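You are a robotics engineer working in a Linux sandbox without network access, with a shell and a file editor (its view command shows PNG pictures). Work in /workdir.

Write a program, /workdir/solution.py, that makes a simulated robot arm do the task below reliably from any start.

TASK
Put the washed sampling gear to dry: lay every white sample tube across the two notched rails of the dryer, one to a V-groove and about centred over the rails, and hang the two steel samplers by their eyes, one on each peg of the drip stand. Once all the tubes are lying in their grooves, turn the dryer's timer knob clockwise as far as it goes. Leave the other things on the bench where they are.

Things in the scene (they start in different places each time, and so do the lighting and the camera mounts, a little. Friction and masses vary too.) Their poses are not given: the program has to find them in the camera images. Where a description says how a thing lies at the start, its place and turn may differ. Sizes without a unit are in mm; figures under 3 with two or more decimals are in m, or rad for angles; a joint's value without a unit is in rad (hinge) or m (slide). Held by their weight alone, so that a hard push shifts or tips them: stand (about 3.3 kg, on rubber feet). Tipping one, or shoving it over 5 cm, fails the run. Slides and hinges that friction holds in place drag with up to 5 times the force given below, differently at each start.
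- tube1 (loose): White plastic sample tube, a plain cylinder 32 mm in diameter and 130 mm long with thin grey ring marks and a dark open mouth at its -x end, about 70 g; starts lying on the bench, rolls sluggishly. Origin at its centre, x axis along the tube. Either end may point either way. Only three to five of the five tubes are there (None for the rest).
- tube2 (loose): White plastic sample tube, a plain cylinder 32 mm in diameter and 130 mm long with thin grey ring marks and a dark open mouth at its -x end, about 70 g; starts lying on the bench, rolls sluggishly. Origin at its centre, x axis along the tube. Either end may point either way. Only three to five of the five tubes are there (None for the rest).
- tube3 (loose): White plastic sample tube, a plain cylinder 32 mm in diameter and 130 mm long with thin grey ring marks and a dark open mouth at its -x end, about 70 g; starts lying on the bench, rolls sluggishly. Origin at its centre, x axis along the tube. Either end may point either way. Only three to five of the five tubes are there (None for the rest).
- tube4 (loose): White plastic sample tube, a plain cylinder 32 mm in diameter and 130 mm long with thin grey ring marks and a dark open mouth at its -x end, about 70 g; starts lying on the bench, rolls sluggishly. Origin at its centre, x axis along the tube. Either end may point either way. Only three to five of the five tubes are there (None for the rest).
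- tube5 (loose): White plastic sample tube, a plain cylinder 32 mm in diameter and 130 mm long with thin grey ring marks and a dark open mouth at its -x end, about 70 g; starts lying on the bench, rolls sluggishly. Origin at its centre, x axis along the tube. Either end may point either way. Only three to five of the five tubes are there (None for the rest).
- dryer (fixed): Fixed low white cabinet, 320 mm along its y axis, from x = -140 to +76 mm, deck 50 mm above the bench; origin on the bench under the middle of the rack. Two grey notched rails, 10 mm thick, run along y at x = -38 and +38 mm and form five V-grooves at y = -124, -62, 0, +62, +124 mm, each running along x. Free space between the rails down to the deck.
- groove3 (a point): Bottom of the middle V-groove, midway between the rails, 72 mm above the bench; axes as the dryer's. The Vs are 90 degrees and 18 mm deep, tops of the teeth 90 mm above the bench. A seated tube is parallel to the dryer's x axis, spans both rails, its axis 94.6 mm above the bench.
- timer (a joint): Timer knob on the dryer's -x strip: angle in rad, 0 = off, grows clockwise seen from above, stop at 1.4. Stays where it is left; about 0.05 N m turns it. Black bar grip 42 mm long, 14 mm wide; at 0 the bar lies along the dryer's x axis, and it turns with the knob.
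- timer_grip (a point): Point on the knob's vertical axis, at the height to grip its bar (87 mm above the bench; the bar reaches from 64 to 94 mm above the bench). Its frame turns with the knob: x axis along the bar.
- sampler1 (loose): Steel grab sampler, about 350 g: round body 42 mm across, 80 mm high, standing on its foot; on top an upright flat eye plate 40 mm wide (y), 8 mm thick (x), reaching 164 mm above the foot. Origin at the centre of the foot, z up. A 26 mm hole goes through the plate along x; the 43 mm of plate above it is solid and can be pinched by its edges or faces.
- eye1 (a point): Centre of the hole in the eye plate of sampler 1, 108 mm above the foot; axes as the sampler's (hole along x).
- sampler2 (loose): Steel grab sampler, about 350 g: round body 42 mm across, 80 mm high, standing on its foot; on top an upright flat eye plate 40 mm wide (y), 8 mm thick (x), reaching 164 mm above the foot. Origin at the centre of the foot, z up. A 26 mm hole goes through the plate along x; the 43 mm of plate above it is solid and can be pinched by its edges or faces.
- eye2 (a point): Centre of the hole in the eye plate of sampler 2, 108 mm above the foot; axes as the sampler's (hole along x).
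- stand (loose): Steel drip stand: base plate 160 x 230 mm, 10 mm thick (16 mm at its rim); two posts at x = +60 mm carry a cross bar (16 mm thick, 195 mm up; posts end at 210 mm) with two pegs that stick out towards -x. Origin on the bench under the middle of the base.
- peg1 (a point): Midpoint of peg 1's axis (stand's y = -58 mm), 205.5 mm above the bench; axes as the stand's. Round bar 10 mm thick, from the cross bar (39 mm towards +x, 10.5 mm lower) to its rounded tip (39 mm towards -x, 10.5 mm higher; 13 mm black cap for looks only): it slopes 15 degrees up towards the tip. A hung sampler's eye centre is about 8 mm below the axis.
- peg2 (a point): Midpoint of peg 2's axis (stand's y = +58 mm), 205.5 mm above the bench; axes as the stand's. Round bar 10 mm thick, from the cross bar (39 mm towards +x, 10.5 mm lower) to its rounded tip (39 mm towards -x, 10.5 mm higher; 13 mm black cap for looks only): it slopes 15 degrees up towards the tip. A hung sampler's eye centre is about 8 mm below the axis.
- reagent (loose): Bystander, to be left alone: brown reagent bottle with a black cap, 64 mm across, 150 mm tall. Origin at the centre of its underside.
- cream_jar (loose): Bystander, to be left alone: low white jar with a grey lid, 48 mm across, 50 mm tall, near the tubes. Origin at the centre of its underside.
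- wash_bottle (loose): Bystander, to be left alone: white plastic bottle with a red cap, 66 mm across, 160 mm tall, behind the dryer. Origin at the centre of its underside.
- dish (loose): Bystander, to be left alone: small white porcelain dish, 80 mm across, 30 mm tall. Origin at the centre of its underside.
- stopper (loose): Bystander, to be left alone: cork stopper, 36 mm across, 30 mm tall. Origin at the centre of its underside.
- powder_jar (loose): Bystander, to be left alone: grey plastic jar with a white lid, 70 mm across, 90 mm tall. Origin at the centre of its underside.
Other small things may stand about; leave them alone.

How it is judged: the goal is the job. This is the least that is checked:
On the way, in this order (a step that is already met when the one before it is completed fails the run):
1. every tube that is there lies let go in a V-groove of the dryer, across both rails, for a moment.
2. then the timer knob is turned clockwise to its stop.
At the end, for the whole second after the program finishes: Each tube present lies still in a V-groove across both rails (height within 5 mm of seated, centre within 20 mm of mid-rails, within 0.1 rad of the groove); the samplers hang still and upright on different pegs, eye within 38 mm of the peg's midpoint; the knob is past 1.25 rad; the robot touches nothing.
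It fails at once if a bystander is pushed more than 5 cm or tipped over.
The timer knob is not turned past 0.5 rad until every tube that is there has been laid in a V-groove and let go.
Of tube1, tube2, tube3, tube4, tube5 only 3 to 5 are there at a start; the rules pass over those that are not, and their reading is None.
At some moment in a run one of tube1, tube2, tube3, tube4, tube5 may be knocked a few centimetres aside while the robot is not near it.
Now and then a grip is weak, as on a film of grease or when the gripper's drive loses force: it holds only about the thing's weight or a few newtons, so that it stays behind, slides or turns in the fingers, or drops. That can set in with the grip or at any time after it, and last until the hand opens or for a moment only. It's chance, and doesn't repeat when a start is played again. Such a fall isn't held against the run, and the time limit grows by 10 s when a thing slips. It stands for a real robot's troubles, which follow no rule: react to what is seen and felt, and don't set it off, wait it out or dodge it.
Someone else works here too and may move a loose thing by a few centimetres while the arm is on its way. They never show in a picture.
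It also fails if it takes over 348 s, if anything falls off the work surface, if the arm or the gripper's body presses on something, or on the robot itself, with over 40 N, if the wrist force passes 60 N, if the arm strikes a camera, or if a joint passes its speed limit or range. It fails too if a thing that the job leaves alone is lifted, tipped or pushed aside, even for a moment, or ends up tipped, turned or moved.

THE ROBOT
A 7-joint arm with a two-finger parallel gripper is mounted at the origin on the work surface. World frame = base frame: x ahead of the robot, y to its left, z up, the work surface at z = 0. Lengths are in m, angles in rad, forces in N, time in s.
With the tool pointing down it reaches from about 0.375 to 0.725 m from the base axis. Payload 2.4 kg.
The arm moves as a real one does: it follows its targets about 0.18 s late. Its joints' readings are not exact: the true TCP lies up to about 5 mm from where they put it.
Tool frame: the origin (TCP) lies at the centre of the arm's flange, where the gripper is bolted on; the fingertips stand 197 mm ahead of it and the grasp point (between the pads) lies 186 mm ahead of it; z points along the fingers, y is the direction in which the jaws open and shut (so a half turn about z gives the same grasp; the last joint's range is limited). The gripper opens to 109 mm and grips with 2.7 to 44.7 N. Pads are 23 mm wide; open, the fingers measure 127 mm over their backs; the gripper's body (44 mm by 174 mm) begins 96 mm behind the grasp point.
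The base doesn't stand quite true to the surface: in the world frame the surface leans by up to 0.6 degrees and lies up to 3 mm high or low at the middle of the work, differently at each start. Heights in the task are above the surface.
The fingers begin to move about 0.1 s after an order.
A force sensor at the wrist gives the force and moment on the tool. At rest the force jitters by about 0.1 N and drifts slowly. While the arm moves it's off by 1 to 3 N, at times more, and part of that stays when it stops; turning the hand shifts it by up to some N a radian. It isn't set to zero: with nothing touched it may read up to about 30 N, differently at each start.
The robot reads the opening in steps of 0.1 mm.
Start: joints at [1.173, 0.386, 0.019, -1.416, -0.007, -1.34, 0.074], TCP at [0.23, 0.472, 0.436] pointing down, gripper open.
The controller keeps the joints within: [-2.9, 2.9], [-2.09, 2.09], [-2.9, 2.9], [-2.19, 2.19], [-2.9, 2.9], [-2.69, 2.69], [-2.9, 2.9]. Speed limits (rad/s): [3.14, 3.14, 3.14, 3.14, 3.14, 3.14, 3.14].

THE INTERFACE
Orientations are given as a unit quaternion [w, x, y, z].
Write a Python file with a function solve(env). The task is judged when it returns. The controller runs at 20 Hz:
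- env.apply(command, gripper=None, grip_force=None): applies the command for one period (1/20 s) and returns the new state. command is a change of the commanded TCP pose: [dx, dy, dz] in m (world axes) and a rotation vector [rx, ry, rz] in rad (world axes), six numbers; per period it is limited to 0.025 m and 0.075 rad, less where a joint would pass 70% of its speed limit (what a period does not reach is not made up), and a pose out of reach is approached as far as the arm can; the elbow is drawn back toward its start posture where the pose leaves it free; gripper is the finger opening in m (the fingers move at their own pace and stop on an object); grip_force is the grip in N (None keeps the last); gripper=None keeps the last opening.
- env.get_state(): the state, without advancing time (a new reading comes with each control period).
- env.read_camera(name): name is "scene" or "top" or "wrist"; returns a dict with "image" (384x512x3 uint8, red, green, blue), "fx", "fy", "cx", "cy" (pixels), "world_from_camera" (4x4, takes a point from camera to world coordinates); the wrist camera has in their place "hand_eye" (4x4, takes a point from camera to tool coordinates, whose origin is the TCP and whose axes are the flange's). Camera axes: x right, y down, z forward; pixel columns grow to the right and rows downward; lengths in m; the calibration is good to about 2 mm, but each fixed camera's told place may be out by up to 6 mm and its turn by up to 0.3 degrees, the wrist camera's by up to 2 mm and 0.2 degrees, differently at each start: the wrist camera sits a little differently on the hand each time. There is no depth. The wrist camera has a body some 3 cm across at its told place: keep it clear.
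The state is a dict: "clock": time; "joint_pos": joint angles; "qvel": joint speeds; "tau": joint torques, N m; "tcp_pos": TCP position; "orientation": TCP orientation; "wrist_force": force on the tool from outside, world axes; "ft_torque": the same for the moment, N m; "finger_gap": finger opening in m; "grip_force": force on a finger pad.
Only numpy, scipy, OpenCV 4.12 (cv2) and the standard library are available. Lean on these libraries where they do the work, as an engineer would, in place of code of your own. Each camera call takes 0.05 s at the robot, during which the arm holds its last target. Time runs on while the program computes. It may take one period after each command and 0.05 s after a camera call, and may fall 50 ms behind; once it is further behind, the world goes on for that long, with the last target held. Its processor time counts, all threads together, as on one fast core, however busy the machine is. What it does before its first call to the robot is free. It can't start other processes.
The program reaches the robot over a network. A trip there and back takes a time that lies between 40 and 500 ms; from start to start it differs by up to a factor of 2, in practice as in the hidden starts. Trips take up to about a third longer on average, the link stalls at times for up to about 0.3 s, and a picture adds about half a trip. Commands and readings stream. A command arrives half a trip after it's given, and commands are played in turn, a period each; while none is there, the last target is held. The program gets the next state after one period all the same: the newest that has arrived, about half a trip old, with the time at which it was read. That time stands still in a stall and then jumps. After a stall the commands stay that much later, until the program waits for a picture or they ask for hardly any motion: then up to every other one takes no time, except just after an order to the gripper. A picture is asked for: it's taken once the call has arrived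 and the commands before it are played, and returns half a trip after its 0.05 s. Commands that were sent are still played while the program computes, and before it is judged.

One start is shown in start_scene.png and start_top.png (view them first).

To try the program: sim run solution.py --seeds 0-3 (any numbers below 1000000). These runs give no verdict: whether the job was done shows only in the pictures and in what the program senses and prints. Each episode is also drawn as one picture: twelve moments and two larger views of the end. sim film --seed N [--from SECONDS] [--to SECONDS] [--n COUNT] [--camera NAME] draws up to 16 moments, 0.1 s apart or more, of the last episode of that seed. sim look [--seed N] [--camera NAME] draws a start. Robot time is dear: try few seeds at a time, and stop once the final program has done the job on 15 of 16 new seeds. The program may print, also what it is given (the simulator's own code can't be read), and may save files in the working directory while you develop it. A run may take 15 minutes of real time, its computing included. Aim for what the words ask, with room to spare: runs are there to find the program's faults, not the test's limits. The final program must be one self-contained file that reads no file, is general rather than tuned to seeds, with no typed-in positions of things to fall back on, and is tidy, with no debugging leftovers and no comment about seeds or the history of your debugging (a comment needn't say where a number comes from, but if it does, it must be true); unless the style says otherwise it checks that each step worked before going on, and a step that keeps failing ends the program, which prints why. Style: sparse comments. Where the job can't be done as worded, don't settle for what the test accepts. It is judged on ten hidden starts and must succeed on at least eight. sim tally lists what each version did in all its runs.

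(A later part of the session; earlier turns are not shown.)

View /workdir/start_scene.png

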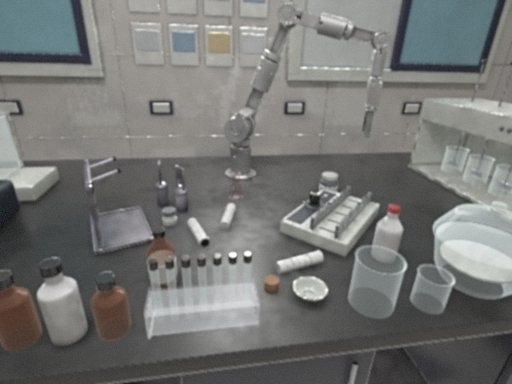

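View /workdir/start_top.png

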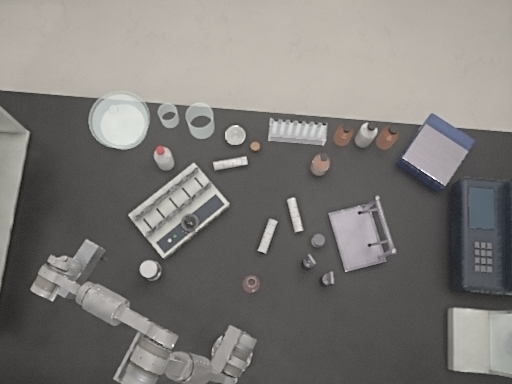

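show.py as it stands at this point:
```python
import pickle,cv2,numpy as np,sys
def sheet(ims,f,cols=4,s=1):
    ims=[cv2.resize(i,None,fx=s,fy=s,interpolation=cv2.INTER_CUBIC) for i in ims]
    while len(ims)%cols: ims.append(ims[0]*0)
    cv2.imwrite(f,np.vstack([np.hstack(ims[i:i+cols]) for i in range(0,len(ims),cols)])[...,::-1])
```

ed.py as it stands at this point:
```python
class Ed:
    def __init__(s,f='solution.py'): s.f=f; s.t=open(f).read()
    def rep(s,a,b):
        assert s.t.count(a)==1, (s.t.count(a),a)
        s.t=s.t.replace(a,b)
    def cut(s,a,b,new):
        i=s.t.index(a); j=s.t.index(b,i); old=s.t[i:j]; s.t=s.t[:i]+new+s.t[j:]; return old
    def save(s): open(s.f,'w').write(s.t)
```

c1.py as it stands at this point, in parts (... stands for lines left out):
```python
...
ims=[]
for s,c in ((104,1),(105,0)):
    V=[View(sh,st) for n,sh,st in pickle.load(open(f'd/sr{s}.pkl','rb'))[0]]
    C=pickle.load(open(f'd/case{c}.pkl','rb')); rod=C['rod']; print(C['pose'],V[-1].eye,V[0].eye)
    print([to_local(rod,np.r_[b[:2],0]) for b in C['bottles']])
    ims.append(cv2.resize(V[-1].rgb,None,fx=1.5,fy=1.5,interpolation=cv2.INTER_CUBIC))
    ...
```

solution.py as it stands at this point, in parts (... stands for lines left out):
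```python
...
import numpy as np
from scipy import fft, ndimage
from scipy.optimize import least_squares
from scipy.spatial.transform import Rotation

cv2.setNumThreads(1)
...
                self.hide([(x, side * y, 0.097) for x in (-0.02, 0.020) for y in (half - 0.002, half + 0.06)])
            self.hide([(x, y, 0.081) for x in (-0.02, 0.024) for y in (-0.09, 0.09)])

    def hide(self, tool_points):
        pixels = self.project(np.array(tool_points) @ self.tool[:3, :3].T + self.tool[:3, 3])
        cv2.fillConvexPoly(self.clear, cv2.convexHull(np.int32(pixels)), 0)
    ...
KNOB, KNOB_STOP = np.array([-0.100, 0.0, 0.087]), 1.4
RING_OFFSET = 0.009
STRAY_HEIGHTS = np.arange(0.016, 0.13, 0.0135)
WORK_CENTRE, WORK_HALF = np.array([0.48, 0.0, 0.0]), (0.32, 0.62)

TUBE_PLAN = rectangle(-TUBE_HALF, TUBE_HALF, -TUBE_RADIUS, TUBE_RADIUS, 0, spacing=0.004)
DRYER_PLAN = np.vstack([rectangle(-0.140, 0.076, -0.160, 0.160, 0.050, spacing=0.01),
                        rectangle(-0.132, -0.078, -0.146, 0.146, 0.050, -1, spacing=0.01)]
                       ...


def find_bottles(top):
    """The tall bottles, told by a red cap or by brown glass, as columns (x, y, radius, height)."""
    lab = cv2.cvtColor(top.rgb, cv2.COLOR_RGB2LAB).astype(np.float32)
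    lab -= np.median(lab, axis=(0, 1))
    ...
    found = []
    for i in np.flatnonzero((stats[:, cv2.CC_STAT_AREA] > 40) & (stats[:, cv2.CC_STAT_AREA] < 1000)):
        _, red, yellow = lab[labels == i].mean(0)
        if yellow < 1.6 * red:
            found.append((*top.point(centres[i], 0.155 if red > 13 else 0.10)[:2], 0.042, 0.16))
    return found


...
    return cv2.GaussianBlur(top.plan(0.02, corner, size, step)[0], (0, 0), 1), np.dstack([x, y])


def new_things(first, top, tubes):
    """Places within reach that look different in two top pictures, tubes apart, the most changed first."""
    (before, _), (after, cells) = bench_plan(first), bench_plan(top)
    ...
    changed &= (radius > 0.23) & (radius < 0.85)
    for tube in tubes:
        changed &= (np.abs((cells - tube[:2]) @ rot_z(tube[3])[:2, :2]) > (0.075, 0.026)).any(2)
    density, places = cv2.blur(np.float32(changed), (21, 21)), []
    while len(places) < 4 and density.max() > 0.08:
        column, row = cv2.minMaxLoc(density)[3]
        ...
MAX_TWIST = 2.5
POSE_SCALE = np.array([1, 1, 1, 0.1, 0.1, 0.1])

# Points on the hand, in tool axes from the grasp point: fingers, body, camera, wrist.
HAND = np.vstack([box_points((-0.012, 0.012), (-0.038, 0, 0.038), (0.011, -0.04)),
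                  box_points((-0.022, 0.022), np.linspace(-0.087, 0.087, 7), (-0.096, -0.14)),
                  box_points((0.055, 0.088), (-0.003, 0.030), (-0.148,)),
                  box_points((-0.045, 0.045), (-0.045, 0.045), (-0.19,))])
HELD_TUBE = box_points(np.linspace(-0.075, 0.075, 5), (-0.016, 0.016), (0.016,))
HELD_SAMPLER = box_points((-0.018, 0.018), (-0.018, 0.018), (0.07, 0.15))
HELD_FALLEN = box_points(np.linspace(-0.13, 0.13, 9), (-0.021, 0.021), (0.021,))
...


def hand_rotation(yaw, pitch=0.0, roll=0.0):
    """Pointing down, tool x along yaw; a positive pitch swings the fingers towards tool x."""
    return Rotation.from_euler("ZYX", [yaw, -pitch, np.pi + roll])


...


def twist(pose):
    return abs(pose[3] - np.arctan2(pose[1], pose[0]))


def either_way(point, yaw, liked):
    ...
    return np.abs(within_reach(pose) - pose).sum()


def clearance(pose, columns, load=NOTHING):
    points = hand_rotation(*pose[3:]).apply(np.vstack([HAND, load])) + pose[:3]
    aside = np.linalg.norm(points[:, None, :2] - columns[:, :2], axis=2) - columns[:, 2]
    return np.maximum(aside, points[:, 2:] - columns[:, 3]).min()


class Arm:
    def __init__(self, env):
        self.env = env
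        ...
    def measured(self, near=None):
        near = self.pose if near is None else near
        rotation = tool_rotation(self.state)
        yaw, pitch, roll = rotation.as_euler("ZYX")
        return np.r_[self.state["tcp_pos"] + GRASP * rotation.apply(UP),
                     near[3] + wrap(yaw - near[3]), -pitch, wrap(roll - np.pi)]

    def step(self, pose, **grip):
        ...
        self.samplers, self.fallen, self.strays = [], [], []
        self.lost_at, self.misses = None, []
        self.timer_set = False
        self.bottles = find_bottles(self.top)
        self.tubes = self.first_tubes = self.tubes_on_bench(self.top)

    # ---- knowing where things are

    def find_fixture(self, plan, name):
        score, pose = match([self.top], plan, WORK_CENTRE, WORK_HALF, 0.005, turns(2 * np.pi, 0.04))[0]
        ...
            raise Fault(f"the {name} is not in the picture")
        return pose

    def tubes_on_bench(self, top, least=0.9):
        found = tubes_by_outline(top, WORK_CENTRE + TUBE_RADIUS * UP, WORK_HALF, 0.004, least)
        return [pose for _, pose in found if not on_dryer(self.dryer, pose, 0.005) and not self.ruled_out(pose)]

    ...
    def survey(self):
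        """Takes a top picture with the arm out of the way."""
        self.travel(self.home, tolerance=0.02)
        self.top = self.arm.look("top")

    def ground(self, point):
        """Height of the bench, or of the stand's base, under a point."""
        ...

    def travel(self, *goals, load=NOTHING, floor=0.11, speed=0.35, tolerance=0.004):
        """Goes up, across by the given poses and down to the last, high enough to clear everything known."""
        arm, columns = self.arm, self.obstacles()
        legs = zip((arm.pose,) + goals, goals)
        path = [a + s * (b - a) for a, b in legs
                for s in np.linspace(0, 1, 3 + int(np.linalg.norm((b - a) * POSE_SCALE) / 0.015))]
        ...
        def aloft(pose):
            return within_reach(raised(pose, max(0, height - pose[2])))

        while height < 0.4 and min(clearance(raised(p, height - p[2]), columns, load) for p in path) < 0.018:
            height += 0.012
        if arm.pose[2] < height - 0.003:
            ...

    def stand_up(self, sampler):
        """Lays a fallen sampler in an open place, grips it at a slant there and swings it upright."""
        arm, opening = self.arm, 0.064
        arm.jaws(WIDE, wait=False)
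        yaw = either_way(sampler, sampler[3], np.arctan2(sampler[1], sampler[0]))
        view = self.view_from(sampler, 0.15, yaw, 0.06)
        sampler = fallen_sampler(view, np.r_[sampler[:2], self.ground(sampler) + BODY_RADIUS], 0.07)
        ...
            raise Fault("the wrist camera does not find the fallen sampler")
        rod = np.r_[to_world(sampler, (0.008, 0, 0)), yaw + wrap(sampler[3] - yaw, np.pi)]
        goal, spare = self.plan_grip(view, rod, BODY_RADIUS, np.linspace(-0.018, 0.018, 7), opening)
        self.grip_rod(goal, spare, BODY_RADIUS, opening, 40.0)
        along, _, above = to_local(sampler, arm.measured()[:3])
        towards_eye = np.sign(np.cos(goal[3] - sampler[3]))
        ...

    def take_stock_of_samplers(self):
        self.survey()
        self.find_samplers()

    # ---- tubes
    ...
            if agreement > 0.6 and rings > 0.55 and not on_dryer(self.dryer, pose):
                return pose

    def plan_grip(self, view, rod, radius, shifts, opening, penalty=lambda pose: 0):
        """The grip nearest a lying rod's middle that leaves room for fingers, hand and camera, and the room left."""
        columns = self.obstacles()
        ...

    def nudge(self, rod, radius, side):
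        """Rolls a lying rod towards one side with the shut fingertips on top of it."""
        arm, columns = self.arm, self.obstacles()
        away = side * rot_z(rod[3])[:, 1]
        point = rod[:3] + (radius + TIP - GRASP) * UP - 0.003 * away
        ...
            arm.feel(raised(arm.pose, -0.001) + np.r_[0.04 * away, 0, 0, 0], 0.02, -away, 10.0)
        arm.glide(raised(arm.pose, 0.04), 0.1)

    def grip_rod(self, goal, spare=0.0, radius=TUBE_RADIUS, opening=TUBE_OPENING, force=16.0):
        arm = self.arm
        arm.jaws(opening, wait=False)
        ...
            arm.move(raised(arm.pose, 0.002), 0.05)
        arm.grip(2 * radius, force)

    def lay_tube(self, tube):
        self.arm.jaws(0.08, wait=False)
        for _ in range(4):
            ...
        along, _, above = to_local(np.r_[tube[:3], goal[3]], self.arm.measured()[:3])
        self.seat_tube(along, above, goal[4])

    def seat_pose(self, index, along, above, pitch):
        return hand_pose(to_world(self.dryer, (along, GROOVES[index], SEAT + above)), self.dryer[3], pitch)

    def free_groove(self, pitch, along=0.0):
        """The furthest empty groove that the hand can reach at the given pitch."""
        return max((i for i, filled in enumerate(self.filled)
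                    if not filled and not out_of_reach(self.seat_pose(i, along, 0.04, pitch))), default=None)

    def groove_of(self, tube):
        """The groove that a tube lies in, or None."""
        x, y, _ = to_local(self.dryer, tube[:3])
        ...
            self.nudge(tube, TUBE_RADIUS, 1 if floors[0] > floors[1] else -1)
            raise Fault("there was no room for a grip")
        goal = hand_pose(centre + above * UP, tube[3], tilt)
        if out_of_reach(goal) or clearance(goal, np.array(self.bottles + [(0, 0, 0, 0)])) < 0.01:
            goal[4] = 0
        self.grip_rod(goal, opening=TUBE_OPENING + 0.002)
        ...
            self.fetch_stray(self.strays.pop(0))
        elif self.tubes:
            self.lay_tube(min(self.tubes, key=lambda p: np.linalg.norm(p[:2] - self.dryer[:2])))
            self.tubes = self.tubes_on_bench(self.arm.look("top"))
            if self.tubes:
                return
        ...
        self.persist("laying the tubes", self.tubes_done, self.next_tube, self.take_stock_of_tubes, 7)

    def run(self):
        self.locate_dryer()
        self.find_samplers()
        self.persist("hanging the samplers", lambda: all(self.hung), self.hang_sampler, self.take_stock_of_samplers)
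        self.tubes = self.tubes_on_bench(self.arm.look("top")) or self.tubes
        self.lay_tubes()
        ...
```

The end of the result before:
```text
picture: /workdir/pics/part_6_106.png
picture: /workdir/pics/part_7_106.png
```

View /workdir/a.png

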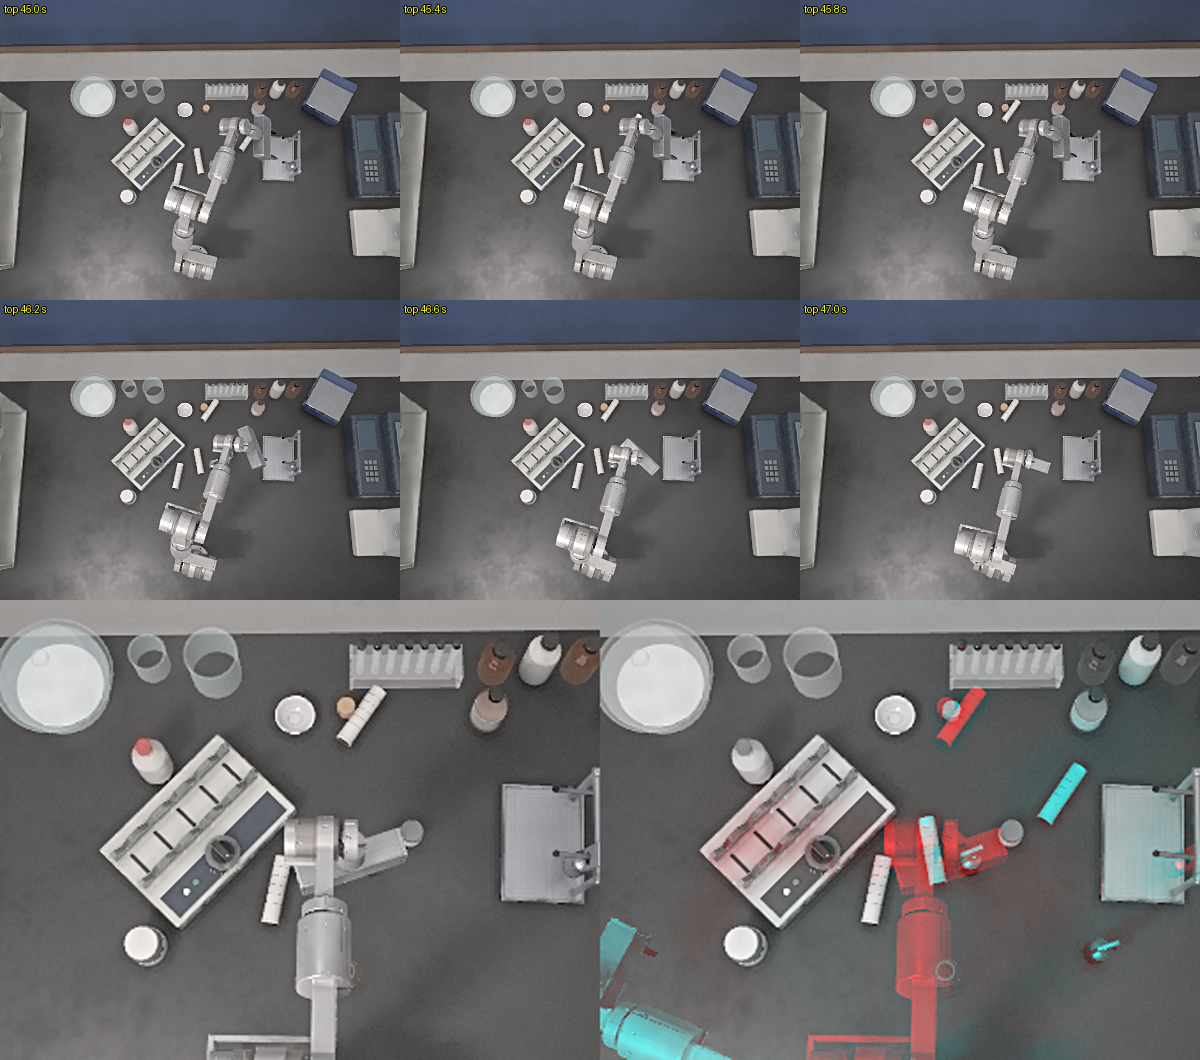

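```bash
cd /workdir && cat > c2.py <<'E'
from show import *
from solution import *
np.set_printoptions(suppress=True,precision=3,linewidth=200)
def get(s): return [View(sh,st) for n,sh,st in pickle.load(open(f'd/sr{s}.pkl','rb'))[0]]
V=get(105); w=V[-1]
P=lambda x,y:np.array([x,y])/1.5-0.17
base=w.point(P(256,839-576),0.005); print('flask base',base,'r',np.linalg.norm(w.point(P(298,839-576),0.005)-base))
for z in (.07,.08,.09,.1,.11,.12): m=w.point(P(220,868-576),z); print(z,m,np.linalg.norm(w.point(P(250,868-576),z)-m))
V=get(104); w=V[-1]
print('cap',w.point(P(474,229),.15),np.linalg.norm(w.point(P(474,229),.15)-w.point(P(505,229),.15)))
for z in (.07,.08,.09,.1,.11,.12): m=w.point(P(456,217),z); print(z,m,np.linalg.norm(w.point(P(509,217),z)-m))
print('bottle2 base',w.point(P(516,78),0),np.linalg.norm(w.point(P(516,78),0)-w.point(P(475,78),0)))
for z in (.11,.12,.13,.14,.15,.16): print(z,w.point(P(594,18),z))
ims=[]
for s in (104,105,25,26,21,22):
    top=get(s)[0]
    lab = cv2.cvtColor(top.rgb, cv2.COLOR_RGB2LAB).astype(np.float32)
    lab -= np.median(lab, axis=(0, 1))
    _, labels, stats, centres = cv2.connectedComponentsWithStats(np.uint8(lab[..., 1] > 4.5))
    for i in np.flatnonzero((stats[:,4] > 40) & (stats[:,4] < 1000)):
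        g=top.point(centres[i],0.09); 
        sc,p=match([top],arc((0,0,0.146),0.015,-1,24),np.r_[g[:2],0],0.03,0.002,[0])[0]
        print(s,lab[labels==i].mean(0),stats[i,4],g[:2],round(sc,2),p[:2])
E
python3 c2.py; sim look --seed 104 --camera scene
```

```text
flask base [ 0.25  -0.052  0.005] r 0.03296796791882849
0.07 [ 0.248 -0.062  0.07 ] 0.019542429610752744
0.08 [ 0.25  -0.057  0.08 ] 0.018870100456301598
0.09 [ 0.251 -0.053  0.09 ] 0.018197771301850407
0.1 [ 0.253 -0.049  0.1  ] 0.017525442147399255
0.11 [ 0.255 -0.045  0.11 ] 0.016853112992948116
0.12 [ 0.256 -0.041  0.12 ] 0.01618078383849698
cap [ 0.751 -0.329  0.15 ] 0.014159463981764958
0.07 [ 0.75  -0.334  0.07 ] 0.03319437228675536
0.08 [ 0.75  -0.332  0.08 ] 0.03205275280405512
0.09 [ 0.751 -0.33   0.09 ] 0.030911133321354905
0.1 [ 0.751 -0.329  0.1  ] 0.02976951383865463
0.11 [ 0.752 -0.327  0.11 ] 0.028627894355954385
0.12 [ 0.752 -0.325  0.12 ] 0.027486274873254227
bottle2 base [ 0.854 -0.357  0.   ] 0.02976314996284537
0.11 [ 0.863 -0.362  0.11 ]
0.12 [ 0.859 -0.359  0.12 ]
0.13 [ 0.855 -0.355  0.13 ]
0.14 [ 0.851 -0.352  0.14 ]
0.15 [ 0.847 -0.349  0.15 ]
0.16 [ 0.843 -0.346  0.16 ]
104 [12.516  8.607  9.881] 285 [ 0.827 -0.344] 0.62 [ 0.833 -0.348]
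104 [10.024  8.933 10.278] 327 [ 0.831 -0.511] 0.73 [ 0.839 -0.517]
104 [57.26   6.452 13.507] 73 [ 0.738 -0.049] 0.38 [ 0.754 -0.079]
104 [51.344  6.72   8.484] 157 [ 0.732 -0.324] 0.8 [ 0.74  -0.326]
104 [41.102 17.569  6.839] 137 [0.606 0.382] 0.69 [0.586 0.364]
104 [28.603  6.857  2.36 ] 189 [ 0.24  -0.045] 0.38 [ 0.244 -0.045]
105 [8.312 9.034 9.265] 324 [ 0.849 -0.509] 0.56 [ 0.857 -0.515]
105 [10.175  8.682  8.857] 286 [ 0.845 -0.341] 0.52 [ 0.853 -0.343]
105 [38.309 19.     8.816] 136 [0.767 0.333] 0.61 [0.739 0.317]
105 [61.478  6.261 14.899] 69 [0.758 0.001] 0.24 [ 0.772 -0.001]
105 [60.925  6.388  6.211] 147 [ 0.713 -0.296] 0.57 [ 0.717 -0.296]
105 [28.505  6.939  2.327] 214 [ 0.258 -0.037] 0.37 [ 0.262 -0.037]
25 [11.469  8.082  8.61 ] 292 [ 0.833 -0.513] 0.48 [ 0.843 -0.521]
25 [13.692  7.854  8.628] 247 [ 0.828 -0.347] 0.43 [ 0.834 -0.349]
25 [52.886  6.614 13.571] 70 [0.755 0.039] 0.36 [0.725 0.067]
25 [32.027 15.625  7.741] 112 [0.735 0.331] 0.61 [0.711 0.315]
25 [53.199  6.461  8.113] 141 [ 0.715 -0.319] 0.51 [ 0.719 -0.323]
25 [24.408  6.471  2.402] 174 [ 0.242 -0.046] 0.31 [ 0.246 -0.048]
26 [23.116  9.154 10.456] 318 [ 0.827 -0.511] 0.52 [ 0.837 -0.519]
26 [23.054  8.971 10.275] 276 [ 0.825 -0.344] 0.59 [ 0.831 -0.346]
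26 [42.238 17.623  7.287] 122 [0.747 0.298] 0.63 [0.721 0.284]
26 [74.462  6.038 14.269] 52 [ 0.738 -0.012] 0.25 [ 0.71  -0.036]
26 [58.119  7.268  8.786] 168 [ 0.701 -0.433] 0.55 [ 0.703 -0.435]
26 [31.404  6.109  1.968] 156 [ 0.238 -0.041] 0.33 [ 0.242 -0.043]
21 [14.489  9.068 10.147] 278 [ 0.85  -0.343] 0.52 [ 0.856 -0.343]
21 [10.152  9.705 10.76 ] 329 [ 0.854 -0.512] 0.58 [ 0.864 -0.518]
21 [41.3   15.236  6.218] 110 [0.798 0.303] 0.64 [0.772 0.291]
21 [64.614  6.4   13.057] 70 [0.74  0.021] 0.32 [0.74  0.051]
21 [55.084  7.136  9.162] 154 [ 0.735 -0.262] 0.52 [ 0.739 -0.262]
21 [27.138  6.674  2.133] 181 [ 0.259 -0.04 ] 0.28 [ 0.263 -0.04 ]
22 [4.897 7.829 9.294] 252 [ 0.833 -0.354] 0.44 [ 0.839 -0.352]
22 [2.93  8.097 9.763] 299 [ 0.836 -0.522] 0.41 [ 0.846 -0.526]
22 [33.546 17.     6.631] 130 [0.757 0.294] 0.63 [0.729 0.28 ]
22 [60.31   6.169 14.099] 71 [0.723 0.002] 0.36 [0.717 0.032]
22 [53.408  6.254  6.592] 130 [ 0.712 -0.324] 0.5 [ 0.718 -0.32 ]
22 [16.278  5.917  2.203] 133 [ 0.242 -0.053] 0.39 [ 0.25  -0.049]
picture: /workdir/pics/look_19.png
```

```bash
cd /workdir && cat > c3.py <<'E'
from show import *
from solution import *
import glob
np.set_printoptions(suppress=True,precision=3,linewidth=200)
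P=pickle.load(open('d/s1.pkl','rb'))[0]
print([n for n,_,_ in P])
sc=[View(c,s) for n,c,s in P if n=='scene'][0]; top=[View(c,s) for n,c,s in P if n=='top'][0]
print(sc.eye)
ims=[]
for z in (0.0,0.06,0.10,0.12,0.14,0.16):
    a=top.plan(z,(0.65,-0.6),(300,1000),0.001,top.rgb)[0]; b=sc.plan(z,(0.65,-0.6),(300,1000),0.001,sc.rgb)[0]
    ims.append(np.vstack([a.transpose(1,0,2)[100:260],b.transpose(1,0,2)[100:260]]))
    cv2.putText(ims[-1],str(z),(5,30),0,1,(255,255,0),2)
sheet([np.ascontiguousarray(i) for i in ims],'a.png',2)
E
sed -i 's/ims.append(np.vstack(\(.*\)))$/ims.append(np.ascontiguousarray(np.vstack(\1)))/' c3.py; python3 c3.py
```

View /workdir/a.png

```text
['top', 'scene', 'wrist', 'wrist', 'wrist', 'wrist', 'wrist', 'wrist', 'top', 'scene']
[ 1.366 -0.16   0.504]
```

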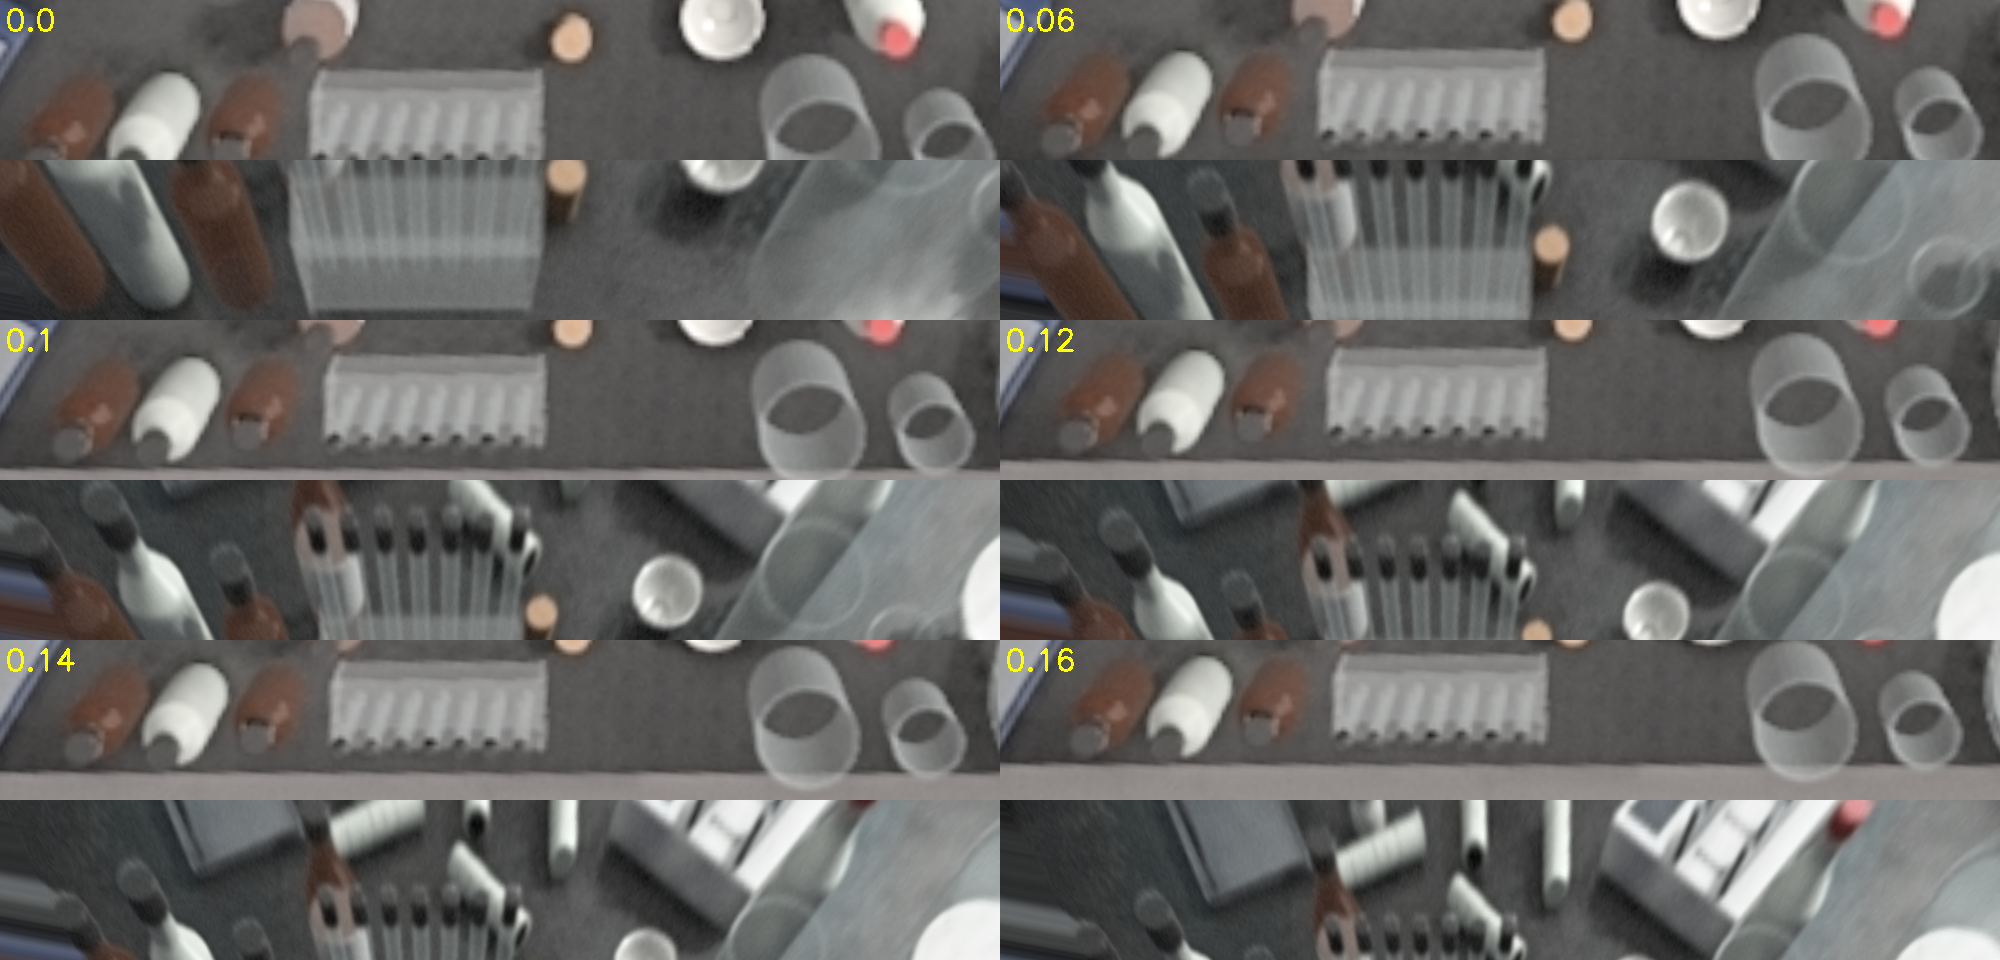

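```bash
cd /workdir && cp solution.py d/v7.py && cat > /tmp/e3.py <<'E'
import sys
sys.path.insert(0,'/workdir')
from ed import Ed
e=Ed()
e.rep("from scipy.spatial.transform import Rotation","from scipy.spatial import KDTree\nfrom scipy.spatial.transform import Rotation")
e.rep("    def hide(self, tool_points):",'''    def shift(self, by):
        self.eye = self.eye + by
        self.P[:, 3] -= self.P[:, :3] @ by

    def hide(self, tool_points):''')
e.rep("WORK_CENTRE, WORK_HALF = np.array([0.48, 0.0, 0.0]), (0.32, 0.62)\n","WORK_CENTRE, WORK_HALF = np.array([0.48, 0.0, 0.0]), (0.32, 0.62)\nROLLING_HALF = (0.40, 0.62)\n")
e.rep("WORK_CENTRE + TUBE_RADIUS * UP, WORK_HALF,","WORK_CENTRE + TUBE_RADIUS * UP, ROLLING_HALF,")
e.rep('"""The tall bottles, told by a red cap or by brown glass, as columns (x, y, radius, height)."""','"""Bottles and flasks, told by a red cap or by brown or pink glass, as columns (x, y, radius, height)."""')
e.rep('''        if yellow < 1.6 * red:
            found.append((*top.point(centres[i], 0.155 if red > 13 else 0.10)[:2], 0.042, 0.16))
''','''        if red > 13:
            found += [(*top.point(centres[i], 0.150)[:2], 0.040, 0.160)]
        elif yellow < 0.6 * red:
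            found += [(*top.point(centres[i], 0.040)[:2], 0.034, 0.100)]
        elif yellow < 1.6 * red:
            found += [(*top.point(centres[i], 0.065)[:2], *size) for size in ((0.036, 0.120), (0.024, 0.155))]
''')
e.cut("def new_things(","    density, places",'''def off_tubes(cells, tubes):
    apart = np.ones(cells.shape[:2], bool)
    for tube in tubes:
        apart &= (np.abs((cells - tube[:2]) @ rot_z(tube[3])[:2, :2]) > (0.078, 0.028)).any(2)
    return apart


def find_clutter(top, tubes):
    """Whatever else stands on the bench, as (places, assumed height): low in the working area, tall beyond it."""
    flat, cells = bench_plan(top)
    flat = np.uint8(flat)
    edges = cv2.Canny(flat, 30, 55) > 0
    near_edge = cv2.dilate(np.uint8(edges), np.ones((9, 9))) > 0
    taken = (edges | near_edge & (flat > np.median(flat) + 40)) & off_tubes(cells, tubes)
    beyond = np.linalg.norm(cells, axis=2) > 0.8
    return [(KDTree(cells[taken]), 0.09), (KDTree(cells[taken & beyond]), 0.15)]


def new_things(first, top, tubes):
    """Places within reach that look different in two top pictures, tubes apart, the most changed first."""
    (before, _), (after, cells) = bench_plan(first), bench_plan(top)
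    changed = np.abs(after - before - np.median(after - before)) > 14
    radius = np.linalg.norm(cells, axis=2)
    changed &= (radius > 0.23) & (radius < 0.85) & off_tubes(cells, tubes)
''')
e.cut("# Points on the hand, in tool","HELD_TUBE =",'''# Points on the hand, in tool axes from the grasp point. The body includes the camera and the wrist.
BODY = np.vstack([box_points((-0.022, 0.022), np.linspace(-0.087, 0.087, 9), (-0.096, -0.14)),
                  box_points((0.055, 0.088), (-0.003, 0.030), (-0.148,)),
                  box_points((-0.045, 0.045), (-0.045, 0.045), (-0.19,)),
                  box_points((-0.04, 0, 0.04), (-0.04, 0, 0.04), (-0.25, -0.31))])
HAND = np.vstack([BODY, box_points((-0.012, 0.012), (-0.034, 0, 0.034), (0.011,)),
                  box_points((-0.012, 0.012), (-0.038, 0, 0.038), (-0.04,))])
FINGERTIPS = box_points((-0.0115, 0.0115), (-0.009, 0.009), (TIP - GRASP,))
SHUT_HAND = np.vstack([BODY, FINGERTIPS, box_points((-0.013, 0.013), (-0.018, 0.018), (-0.04,))])
''')
e.rep('''    """Pointing down, tool x along yaw; a positive pitch swings the fingers towards tool x."""
    return Rotation.from_euler("ZYX", [yaw, -pitch, np.pi + roll])''','''    """Pointing down with tool x along yaw, rolled about that line, then pitched with the fingers towards tool x."""
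    return Rotation.from_euler("ZXY", [yaw, np.pi + roll, pitch])''')
e.rep('''        yaw, pitch, roll = rotation.as_euler("ZYX")
        return np.r_[self.state["tcp_pos"] + GRASP * rotation.apply(UP),
                     near[3] + wrap(yaw - near[3]), -pitch, wrap(roll - np.pi)]''','''        yaw, roll, pitch = (rotation * hand_rotation(0)).as_euler("ZXY")
        return np.r_[self.state["tcp_pos"] + GRASP * rotation.apply(UP), near[3] + wrap(yaw - near[3]), -pitch, roll]''')
e.rep('''    return abs(pose[3] - np.arctan2(pose[1], pose[0]))
''','''    """Roughly how far the last joint is turned."""
    return abs(pose[3] - np.arctan2(pose[1], pose[0])) + 0.7 * np.abs(pose[4:]).max()
''')
e.cut("def clearance(","class Arm:",'''def clearance(pose, columns, shape=HAND):
    points = hand_rotation(*pose[3:]).apply(shape) + pose[:3]
    aside = np.linalg.norm(points[:, None, :2] - columns[:, :2], axis=2) - columns[:, 2]
    return np.maximum(aside, points[:, 2:] - columns[:, 3]).min(initial=1.0)


def elbow_room(pose, columns, clutter, shape=HAND):
    """The room left round the hand at a pose close to the bench; negative if it does not fit or cannot get there."""
    room = ENOUGH_ROOM - 2 * out_of_reach(pose) - (twist(pose) > MAX_TWIST)
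    if room < -0.03:
        return room
    body = hand_rotation(*pose[3:]).apply(BODY) + pose[:3]
    gaps = [np.maximum(places.query(body[:, :2])[0], body[:, 2] - height).min() for places, height in clutter]
    return min(room, min(gaps + [clearance(pose, columns, shape)]) - 0.005)


''')
e.rep("arm, columns = self.arm, self.obstacles()\n        legs","arm, columns, shape = self.arm, self.obstacles(), np.vstack([HAND, load])\n        legs")
e.rep("columns, load) for p in path","columns, shape) for p in path")
# top camera alignment
e.rep('''        self.bottles = find_bottles(self.top)
        self.tubes = self.first_tubes = self.tubes_on_bench(self.top)
''','''        self.bottles = find_bottles(self.top)
        self.top_error = self.align_top_camera()
        self.bottles = find_bottles(self.top)
        self.tubes = self.first_tubes = self.tubes_on_bench(self.top)
''')
e.rep('''    def tubes_on_bench(''','''    def align_top_camera(self):
        """Corrects the top camera's told place by where the wrist camera sees the dryer."""
        from_top = fit([self.top], dryer_model, self.dryer, z_sigma=0.0003)[0]
        self.locate_dryer()
        error = np.r_[(self.dryer - from_top)[:2], 0]
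        self.top.shift(error)
        self.stand[:3] += error
        return error

    def look_from_top(self):
        top = self.arm.look("top")
        top.shift(self.top_error)
        return top

    def tubes_on_bench(''')
e.rep('''        self.top = self.arm.look("top")
''','''        self.top = self.look_from_top()
''')
e.t=e.t.replace('self.tubes_on_bench(self.arm.look("top"))','self.tubes_on_bench(self.look_from_top())')
e.rep("        self.locate_dryer()\n        self.find_samplers()","        self.find_samplers()")
e.cut("    def plan_grip(","    def grip_rod(",'''    def surroundings(self, rod):
        """The bottles and the stand as columns, and the clutter, for work on a lying rod."""
        columns = self.obstacles()
        near = np.linalg.norm(columns[:, :2] - rod[:2], axis=1) < 0.35
        columns = columns[near & ~on_dryer(self.dryer, columns)]
        return columns, find_clutter(self.top, self.first_tubes + self.tubes + [rod])

    def plan_grip(self, view, rod, radius, shifts, opening, penalty=lambda pitch: 0):
        """The simplest grip on a lying rod with room for fingers, hand and camera, and the room left.

        If there is none, rolls the rod towards more room and returns None."""
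        around = self.surroundings(rod)
        leans = [(pitch, roll, 0.005 * abs(pitch) + 0.02 * abs(roll) + 0.004 * pitch ** 2 + penalty(pitch))
                 for pitch in np.arange(-4, 5) * 0.2 for roll in (0, -0.2, 0.2, -0.33, 0.33)]

        def is_solid(points):
            return on_dryer(self.dryer, points) | (on_stand(self.stand, points) & ~on_stand(self.stand, rod))

        def grip_pose(shift, aside, yaw, pitch, roll):
            pad = (TIP - GRASP) * np.cos(pitch) + 0.0115 * abs(np.sin(pitch))
            bite = min(0.009, (radius - 0.0015 - (opening / 2 + 0.009) * abs(np.sin(roll))) / np.cos(roll))
            point = to_world(rod, (shift, aside, 0)) - (pad - bite) * hand_rotation(yaw, 0, roll).apply(UP)
            return hand_pose(point, yaw, pitch, roll)

        def best_grip(aside, rooms):
            options = [(min(room - 0.02 * abs(roll), ENOUGH_ROOM), cost + 0.06 * abs(shift) + 0.0004 * flip,
                        (shift, aside, rod[3] + flip, pitch, roll))
                       for (shift, room), flip, (pitch, roll, cost) in product(zip(shifts, rooms), (0, np.pi), leans)]
            best = (-np.inf, None, None)
            for room, cost, grip in sorted(options, key=lambda option: option[1] - option[0]):
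                if room - cost < best[0]:
                    break
                pose = grip_pose(*grip)
                spare = min(room, elbow_room(pose, *around))
                best = max(best, (spare - cost - 0.05 * (spare < 0.0005), spare, pose), key=lambda b: b[0])
            return best

        rooms = finger_room(view, rod, radius, shifts, opening, is_solid)
        gaps = rooms.min(0) + opening / 2 + 0.009 - radius
        # The closing fingers should draw the rod away from a thing it lies against, not press it into it.
        aside = (gaps < 0.01) @ np.array([0.002, -0.002])
        _, spare, pose = best_grip(aside, (rooms + np.minimum(0, (aside, -aside))).min(1))
        if spare >= 0.0005:
            return pose, spare
        ways = [(side, np.clip(gap - 0.006, 0, 0.02)) for side, gap in zip((-1, 1), gaps)]

        def promise(way):
            aside = 1.5 * np.prod(way)
            return best_grip(aside, (rooms + (aside, -aside)).min(1))[0]

        self.nudge(rod, radius, *max(ways, key=lambda way: promise(way) if way[1] > 0.003 else -np.inf))

    def nudge(self, rod, radius, side, distance=0.02):
        """Rolls a lying rod towards one side under the flat of the shut fingertips."""
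        arm, around = self.arm, self.surroundings(rod)
        along, away = rot_z(rod[3])[:, 0], side * rot_z(rod[3])[:, 1]
        singles = [lean for angle in (-0.85, -0.6, -0.3, 0.3, 0.6, 0.85) for lean in ((angle, 0), (0, angle))]
        doubles = list(product((-0.6, -0.3, 0.3, 0.6), repeat=2))
        options = []
        for shift, quarter in product(np.arange(-2, 3) * 0.018, range(4)):
            for lean in [(0, 0)] + singles + ([] if quarter % 2 else doubles):
                angles = (rod[3] + quarter * np.pi / 2, *lean)
                rotation = hand_rotation(*angles)
                normal = unit(np.cross(along, np.cross(along, rotation.apply(UP))))
                ahead = unit(away - away @ normal * normal)
                stand_off = radius - (rotation.apply(FINGERTIPS) @ normal).min()
                start = hand_pose(rod[:3] + shift * along + stand_off * normal - 0.004 * ahead, *angles)
                stroke = np.r_[distance * (away + ahead), 0, 0, 0]
                spare = min(elbow_room(pose, *around, SHUT_HAND) for pose in (start, start + stroke))
                cost = 0.05 * abs(shift) + 0.003 * np.abs(lean).sum() + 0.006 * (1 - normal[2]) + 0.0003 * twist(start)
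                options.append((spare - cost - 0.05 * (spare < 0), spare, start, np.r_[normal, 0, 0, 0], stroke))
        _, spare, start, normal, stroke = max(options, key=lambda option: option[0])
        if spare < 0 or distance < 0.003:
            raise Fault("there is no room for the hand where it lies")
        arm.jaws(0.0, 10.0, wait=False)
        self.travel(start + 0.028 * normal, tolerance=0.002)
        arm.feel(start + 0.007 * normal, arm.creep(0.008), normal[:3], 3.0)
        if arm.feel(start - 0.007 * normal, arm.creep(0.002), normal[:3], 2.0):
            arm.feel(arm.pose - 0.001 * normal + stroke, 0.02, -away, 10.0)
        arm.glide(raised(arm.pose, 0.04), 0.1)

''')
e.rep("force=16.0","force=22.0")
e.cut("    def lay_tube(","    def seat_pose(",'''    def look_at_tube(self, tube):
        """Looks until the tube is seen about where it was expected. Returns the view and the tube, or None for it."""
        self.arm.jaws(0.08, wait=False)
        for _ in range(4):
            yaw = either_way(tube, tube[3], self.dryer[3])
            view = self.view_from(tube, 0.135, yaw, 0.06)
            last, tube = tube, self.sight_tube(view, tube)
            if tube is None:
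                return view, None
            if np.linalg.norm(last[:2] - tube[:2]) < 0.03 and abs(wrap(last[3] - tube[3], np.pi)) < 0.35:
                return view, np.r_[tube[:3], yaw + wrap(tube[3] - yaw, np.pi)]
        raise Fault("the tube is never seen twice in one place")

    def lay_tube(self, guess):
        for _ in range(6):
            view, tube = self.look_at_tube(guess)
            if tube is None:
                self.find_strays(view, guess, 0.08)
                if self.strays:
                    return self.fetch_stray(self.strays.pop(0))
                self.misses.append(guess)
                raise Fault("the wrist camera does not find the tube")
            grip = self.plan_grip(view, tube, TUBE_RADIUS, np.linspace(-0.045, 0.045, 13), TUBE_OPENING,
                                  lambda pitch: 0.005 * (self.free_groove(pitch) is None))
            if grip:
                break
            guess = tube
        else:
            raise Fault("rolling the tube makes no room for a grip")
        goal, spare = grip
        self.grip_rod(goal, spare)
        along, _, above = to_local(np.r_[tube[:3], goal[3]], self.arm.measured()[:3])
        self.seat_tube(along, above, goal[4])

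''')
e.cut("        return max((i for i, filled in enumerate(self.filled)","    def groove_of",'''        seats = {i: self.seat_pose(i, along, 0.0, pitch) for i, filled in enumerate(self.filled) if not filled}
        bottles = np.reshape(self.bottles, (-1, 4))
        return max((i for i, seat in seats.items() if not out_of_reach(raised(seat, 0.04))
                    and (pitch == 0 or clearance(seat, bottles) > 0.008)), default=None)

''')
e.rep("np.array(self.bottles + [(0, 0, 0, 0)])","np.reshape(self.bottles, (-1, 4))")
e.cut("        yaw = either_way(sampler, sampler[3], np.arctan2(sampler[1], sampler[0]))","        self.grip_rod(goal, spare, BODY_RADIUS",'''        for _ in range(5):
            arm.jaws(WIDE, wait=False)
            yaw = either_way(sampler, sampler[3], np.arctan2(sampler[1], sampler[0]))
            view = self.view_from(sampler, 0.15, yaw, 0.06)
            sampler = fallen_sampler(view, np.r_[sampler[:2], self.ground(sampler) + BODY_RADIUS], 0.07)
            if sampler is None:
                raise Fault("the wrist camera does not find the fallen sampler")
            rod = np.r_[to_world(sampler, (0.008, 0, 0)), yaw + wrap(sampler[3] - yaw, np.pi)]
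            grip = self.plan_grip(view, rod, BODY_RADIUS, np.linspace(-0.018, 0.018, 7), opening)
            if grip:
                break
        else:
            raise Fault("rolling the fallen sampler makes no room for a grip")
        goal, spare = grip
''')
e.rep("        arm, opening = self.arm, 0.064\n        arm.jaws(WIDE, wait=False)\n","        arm, opening = self.arm, 0.064\n")
e.save()
E
python3 /tmp/e3.py && awk 'length>120{print FNR": "$0}' solution.py
cat > c4.py <<'E'
from show import *
from solution import *
import time
np.set_printoptions(suppress=True,precision=3,linewidth=200)
def get(s): return [View(sh,st) for n,sh,st in pickle.load(open(f'd/sr{s}.pkl','rb'))[0]]
class FA:
    def __getattr__(s,n): return lambda *a,**k: False
    pose=np.zeros(6)
def job(s,c):
    V=get(s); C=pickle.load(open(f'd/case{c}.pkl','rb'))
    j=Job.__new__(Job); j.top=V[0]; j.hung=[True]*2; j.filled=[False]*5; j.samplers=[]; j.misses=[]; j.arm=FA()
    j.dryer=j.find_fixture(DRYER_PLAN,'d'); j.stand=C['stand'].copy()
    j.locate_dryer=lambda: setattr(j,'dryer',C['dryer'])
    j.top_error=j.align_top_camera(); j.stand=C['stand']; print('err',j.top_error)
    j.bottles=find_bottles(j.top); j.first_tubes=j.tubes=j.tubes_on_bench(j.top)
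    j.travel=lambda *g,**k: print('   nudge at',g[-1])
    return j,V,C['rod']
if __name__=='__main__':
  for s,c in ((104,1),(105,0)):
    j,V,rod=job(s,c); print(np.array(j.bottles))
    top=[v for v in V if v.tool is None][-1]; top.shift(j.top_error); j.tubes=j.tubes_on_bench(top); print(rod,j.tubes)
    t=time.time(); g=j.plan_grip(V[-1],rod,TUBE_RADIUS,np.linspace(-0.045, 0.045, 13),TUBE_OPENING,lambda pitch: 0.005 * (j.free_groove(pitch) is None)); print(time.time()-t)
    if g: print(to_local(rod,g[0][:3]),g[0][3:]-(rod[3],0,0),g[1],j.free_groove(g[0][4]))
    t=time.time(); j.nudge(rod,.016,1 if c else -1); print(time.time()-t)
  ims=[]
  for s in (104,105,25,26,21,22,23,24):
    top=get(s)[0]; j.dryer=None; j.top=top; j.dryer=j.find_fixture(DRYER_PLAN,'d')
    f=tubes_by_outline(top, WORK_CENTRE + TUBE_RADIUS * UP, ROLLING_HALF, 0.004, .75); print([(round(a,2),p[:2].round(2)) for a,p in f if not on_dryer(j.dryer,p,.005)])
    flat,cells=bench_plan(top); im=cv2.cvtColor(np.uint8(flat),cv2.COLOR_GRAY2RGB)
    for (tr,h),col in zip(find_clutter(top,j.tubes_on_bench(top)),((255,255,0),(255,0,0))):
        ij=np.int32(np.round((tr.data-cells[0,0])/.004)); im[ij[:,1],ij[:,0]]=col
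    ims.append(im)
  sheet(ims,'a.png',4,1.8)
E
python3 c4.py
```

View /workdir/a.png

```text
err [ 0.005 -0.002  0.   ]
[[ 0.842 -0.35   0.036  0.12 ]
 [ 0.842 -0.35   0.024  0.155]
 [ 0.846 -0.519  0.036  0.12 ]
 [ 0.846 -0.519  0.024  0.155]
 [ 0.745 -0.33   0.036  0.12 ]
 [ 0.745 -0.33   0.024  0.155]
 [ 0.595  0.367  0.04   0.16 ]
 [ 0.249 -0.047  0.034  0.1  ]]
[ 0.755 -0.278  0.011  0.303] [array([ 0.512, -0.056,  0.016,  1.05 ]), array([0.656, 0.02 , 0.016, 3.01 ]), array([ 0.46 , -0.236,  0.016,  1.61 ]), array([ 0.592, -0.268,  0.016,  2.8  ]), array([ 0.756, -0.272,  0.016,  0.28 ])]
   nudge at [ 0.747 -0.25   0.062  0.303  0.3   -0.6  ]
0.7566170692443848
   nudge at [ 0.747 -0.25   0.062  0.303  0.3   -0.6  ]
0.27222371101379395
err [-0.012 -0.01   0.   ]
[[ 0.847 -0.526  0.036  0.12 ]
 [ 0.847 -0.526  0.024  0.155]
 [ 0.843 -0.356  0.036  0.12 ]
 [ 0.843 -0.356  0.024  0.155]
 [ 0.735  0.312  0.04   0.16 ]
 [ 0.709 -0.31   0.036  0.12 ]
 [ 0.709 -0.31   0.024  0.155]
 [ 0.249 -0.047  0.034  0.1  ]]
[0.248 0.034 0.015 2.188] [array([ 0.512, -0.164,  0.016,  0.14 ]), array([0.248, 0.036, 0.016, 2.17 ]), array([ 0.564, -0.028,  0.016,  1.4  ]), array([ 0.684, -0.052,  0.016,  1.26 ])]
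0.2017989158630371
[ 0.    -0.005  0.01 ] [0.   0.4  0.33] 0.007 4
   nudge at [ 0.271  0.05   0.063  0.617 -0.6    0.   ]
0.3662874698638916
[(0.98, array([ 0.59, -0.27])), (0.98, array([ 0.51, -0.05])), (0.98, array([ 0.6 , -0.13])), (0.97, array([ 0.45, -0.24])), (0.97, array([0.65, 0.02]))]
[(0.97, array([0.45, 0.08])), (0.97, array([ 0.52, -0.15])), (0.97, array([ 0.7 , -0.04])), (0.97, array([ 0.58, -0.02]))]
[(0.98, array([0.45, 0.01])), (0.97, array([0.64, 0.01])), (0.97, array([ 0.54, -0.12])), (0.97, array([ 0.7 , -0.11]))]
[(0.98, array([0.48, 0.08])), (0.97, array([0.64, 0.01])), (0.97, array([ 0.4 , -0.17])), (0.97, array([ 0.66, -0.27]))]
[(0.98, array([0.47, 0.06])), (0.97, array([ 0.45, -0.12])), (0.97, array([ 0.67, -0.14])), (0.97, array([ 0.54, -0.09])), (0.97, array([0.6 , 0.02]))]
[(0.98, array([ 0.51, -0.08])), (0.97, array([ 0.7 , -0.08])), (0.96, array([ 0.57, -0.17])), (0.77, array([0.08, 0.38]))]
[(0.98, array([ 0.55, -0.19])), (0.98, array([ 0.62, -0.1 ])), (0.97, array([ 0.45, -0.09])), (0.97, array([0.57, 0.02]))]
[(0.98, array([ 0.58, -0.18])), (0.98, array([0.41, 0.1 ])), (0.97, array([ 0.43, -0.07])), (0.97, array([ 0.7, -0.1])), (0.97, array([ 0.64, -0.03]))]
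```

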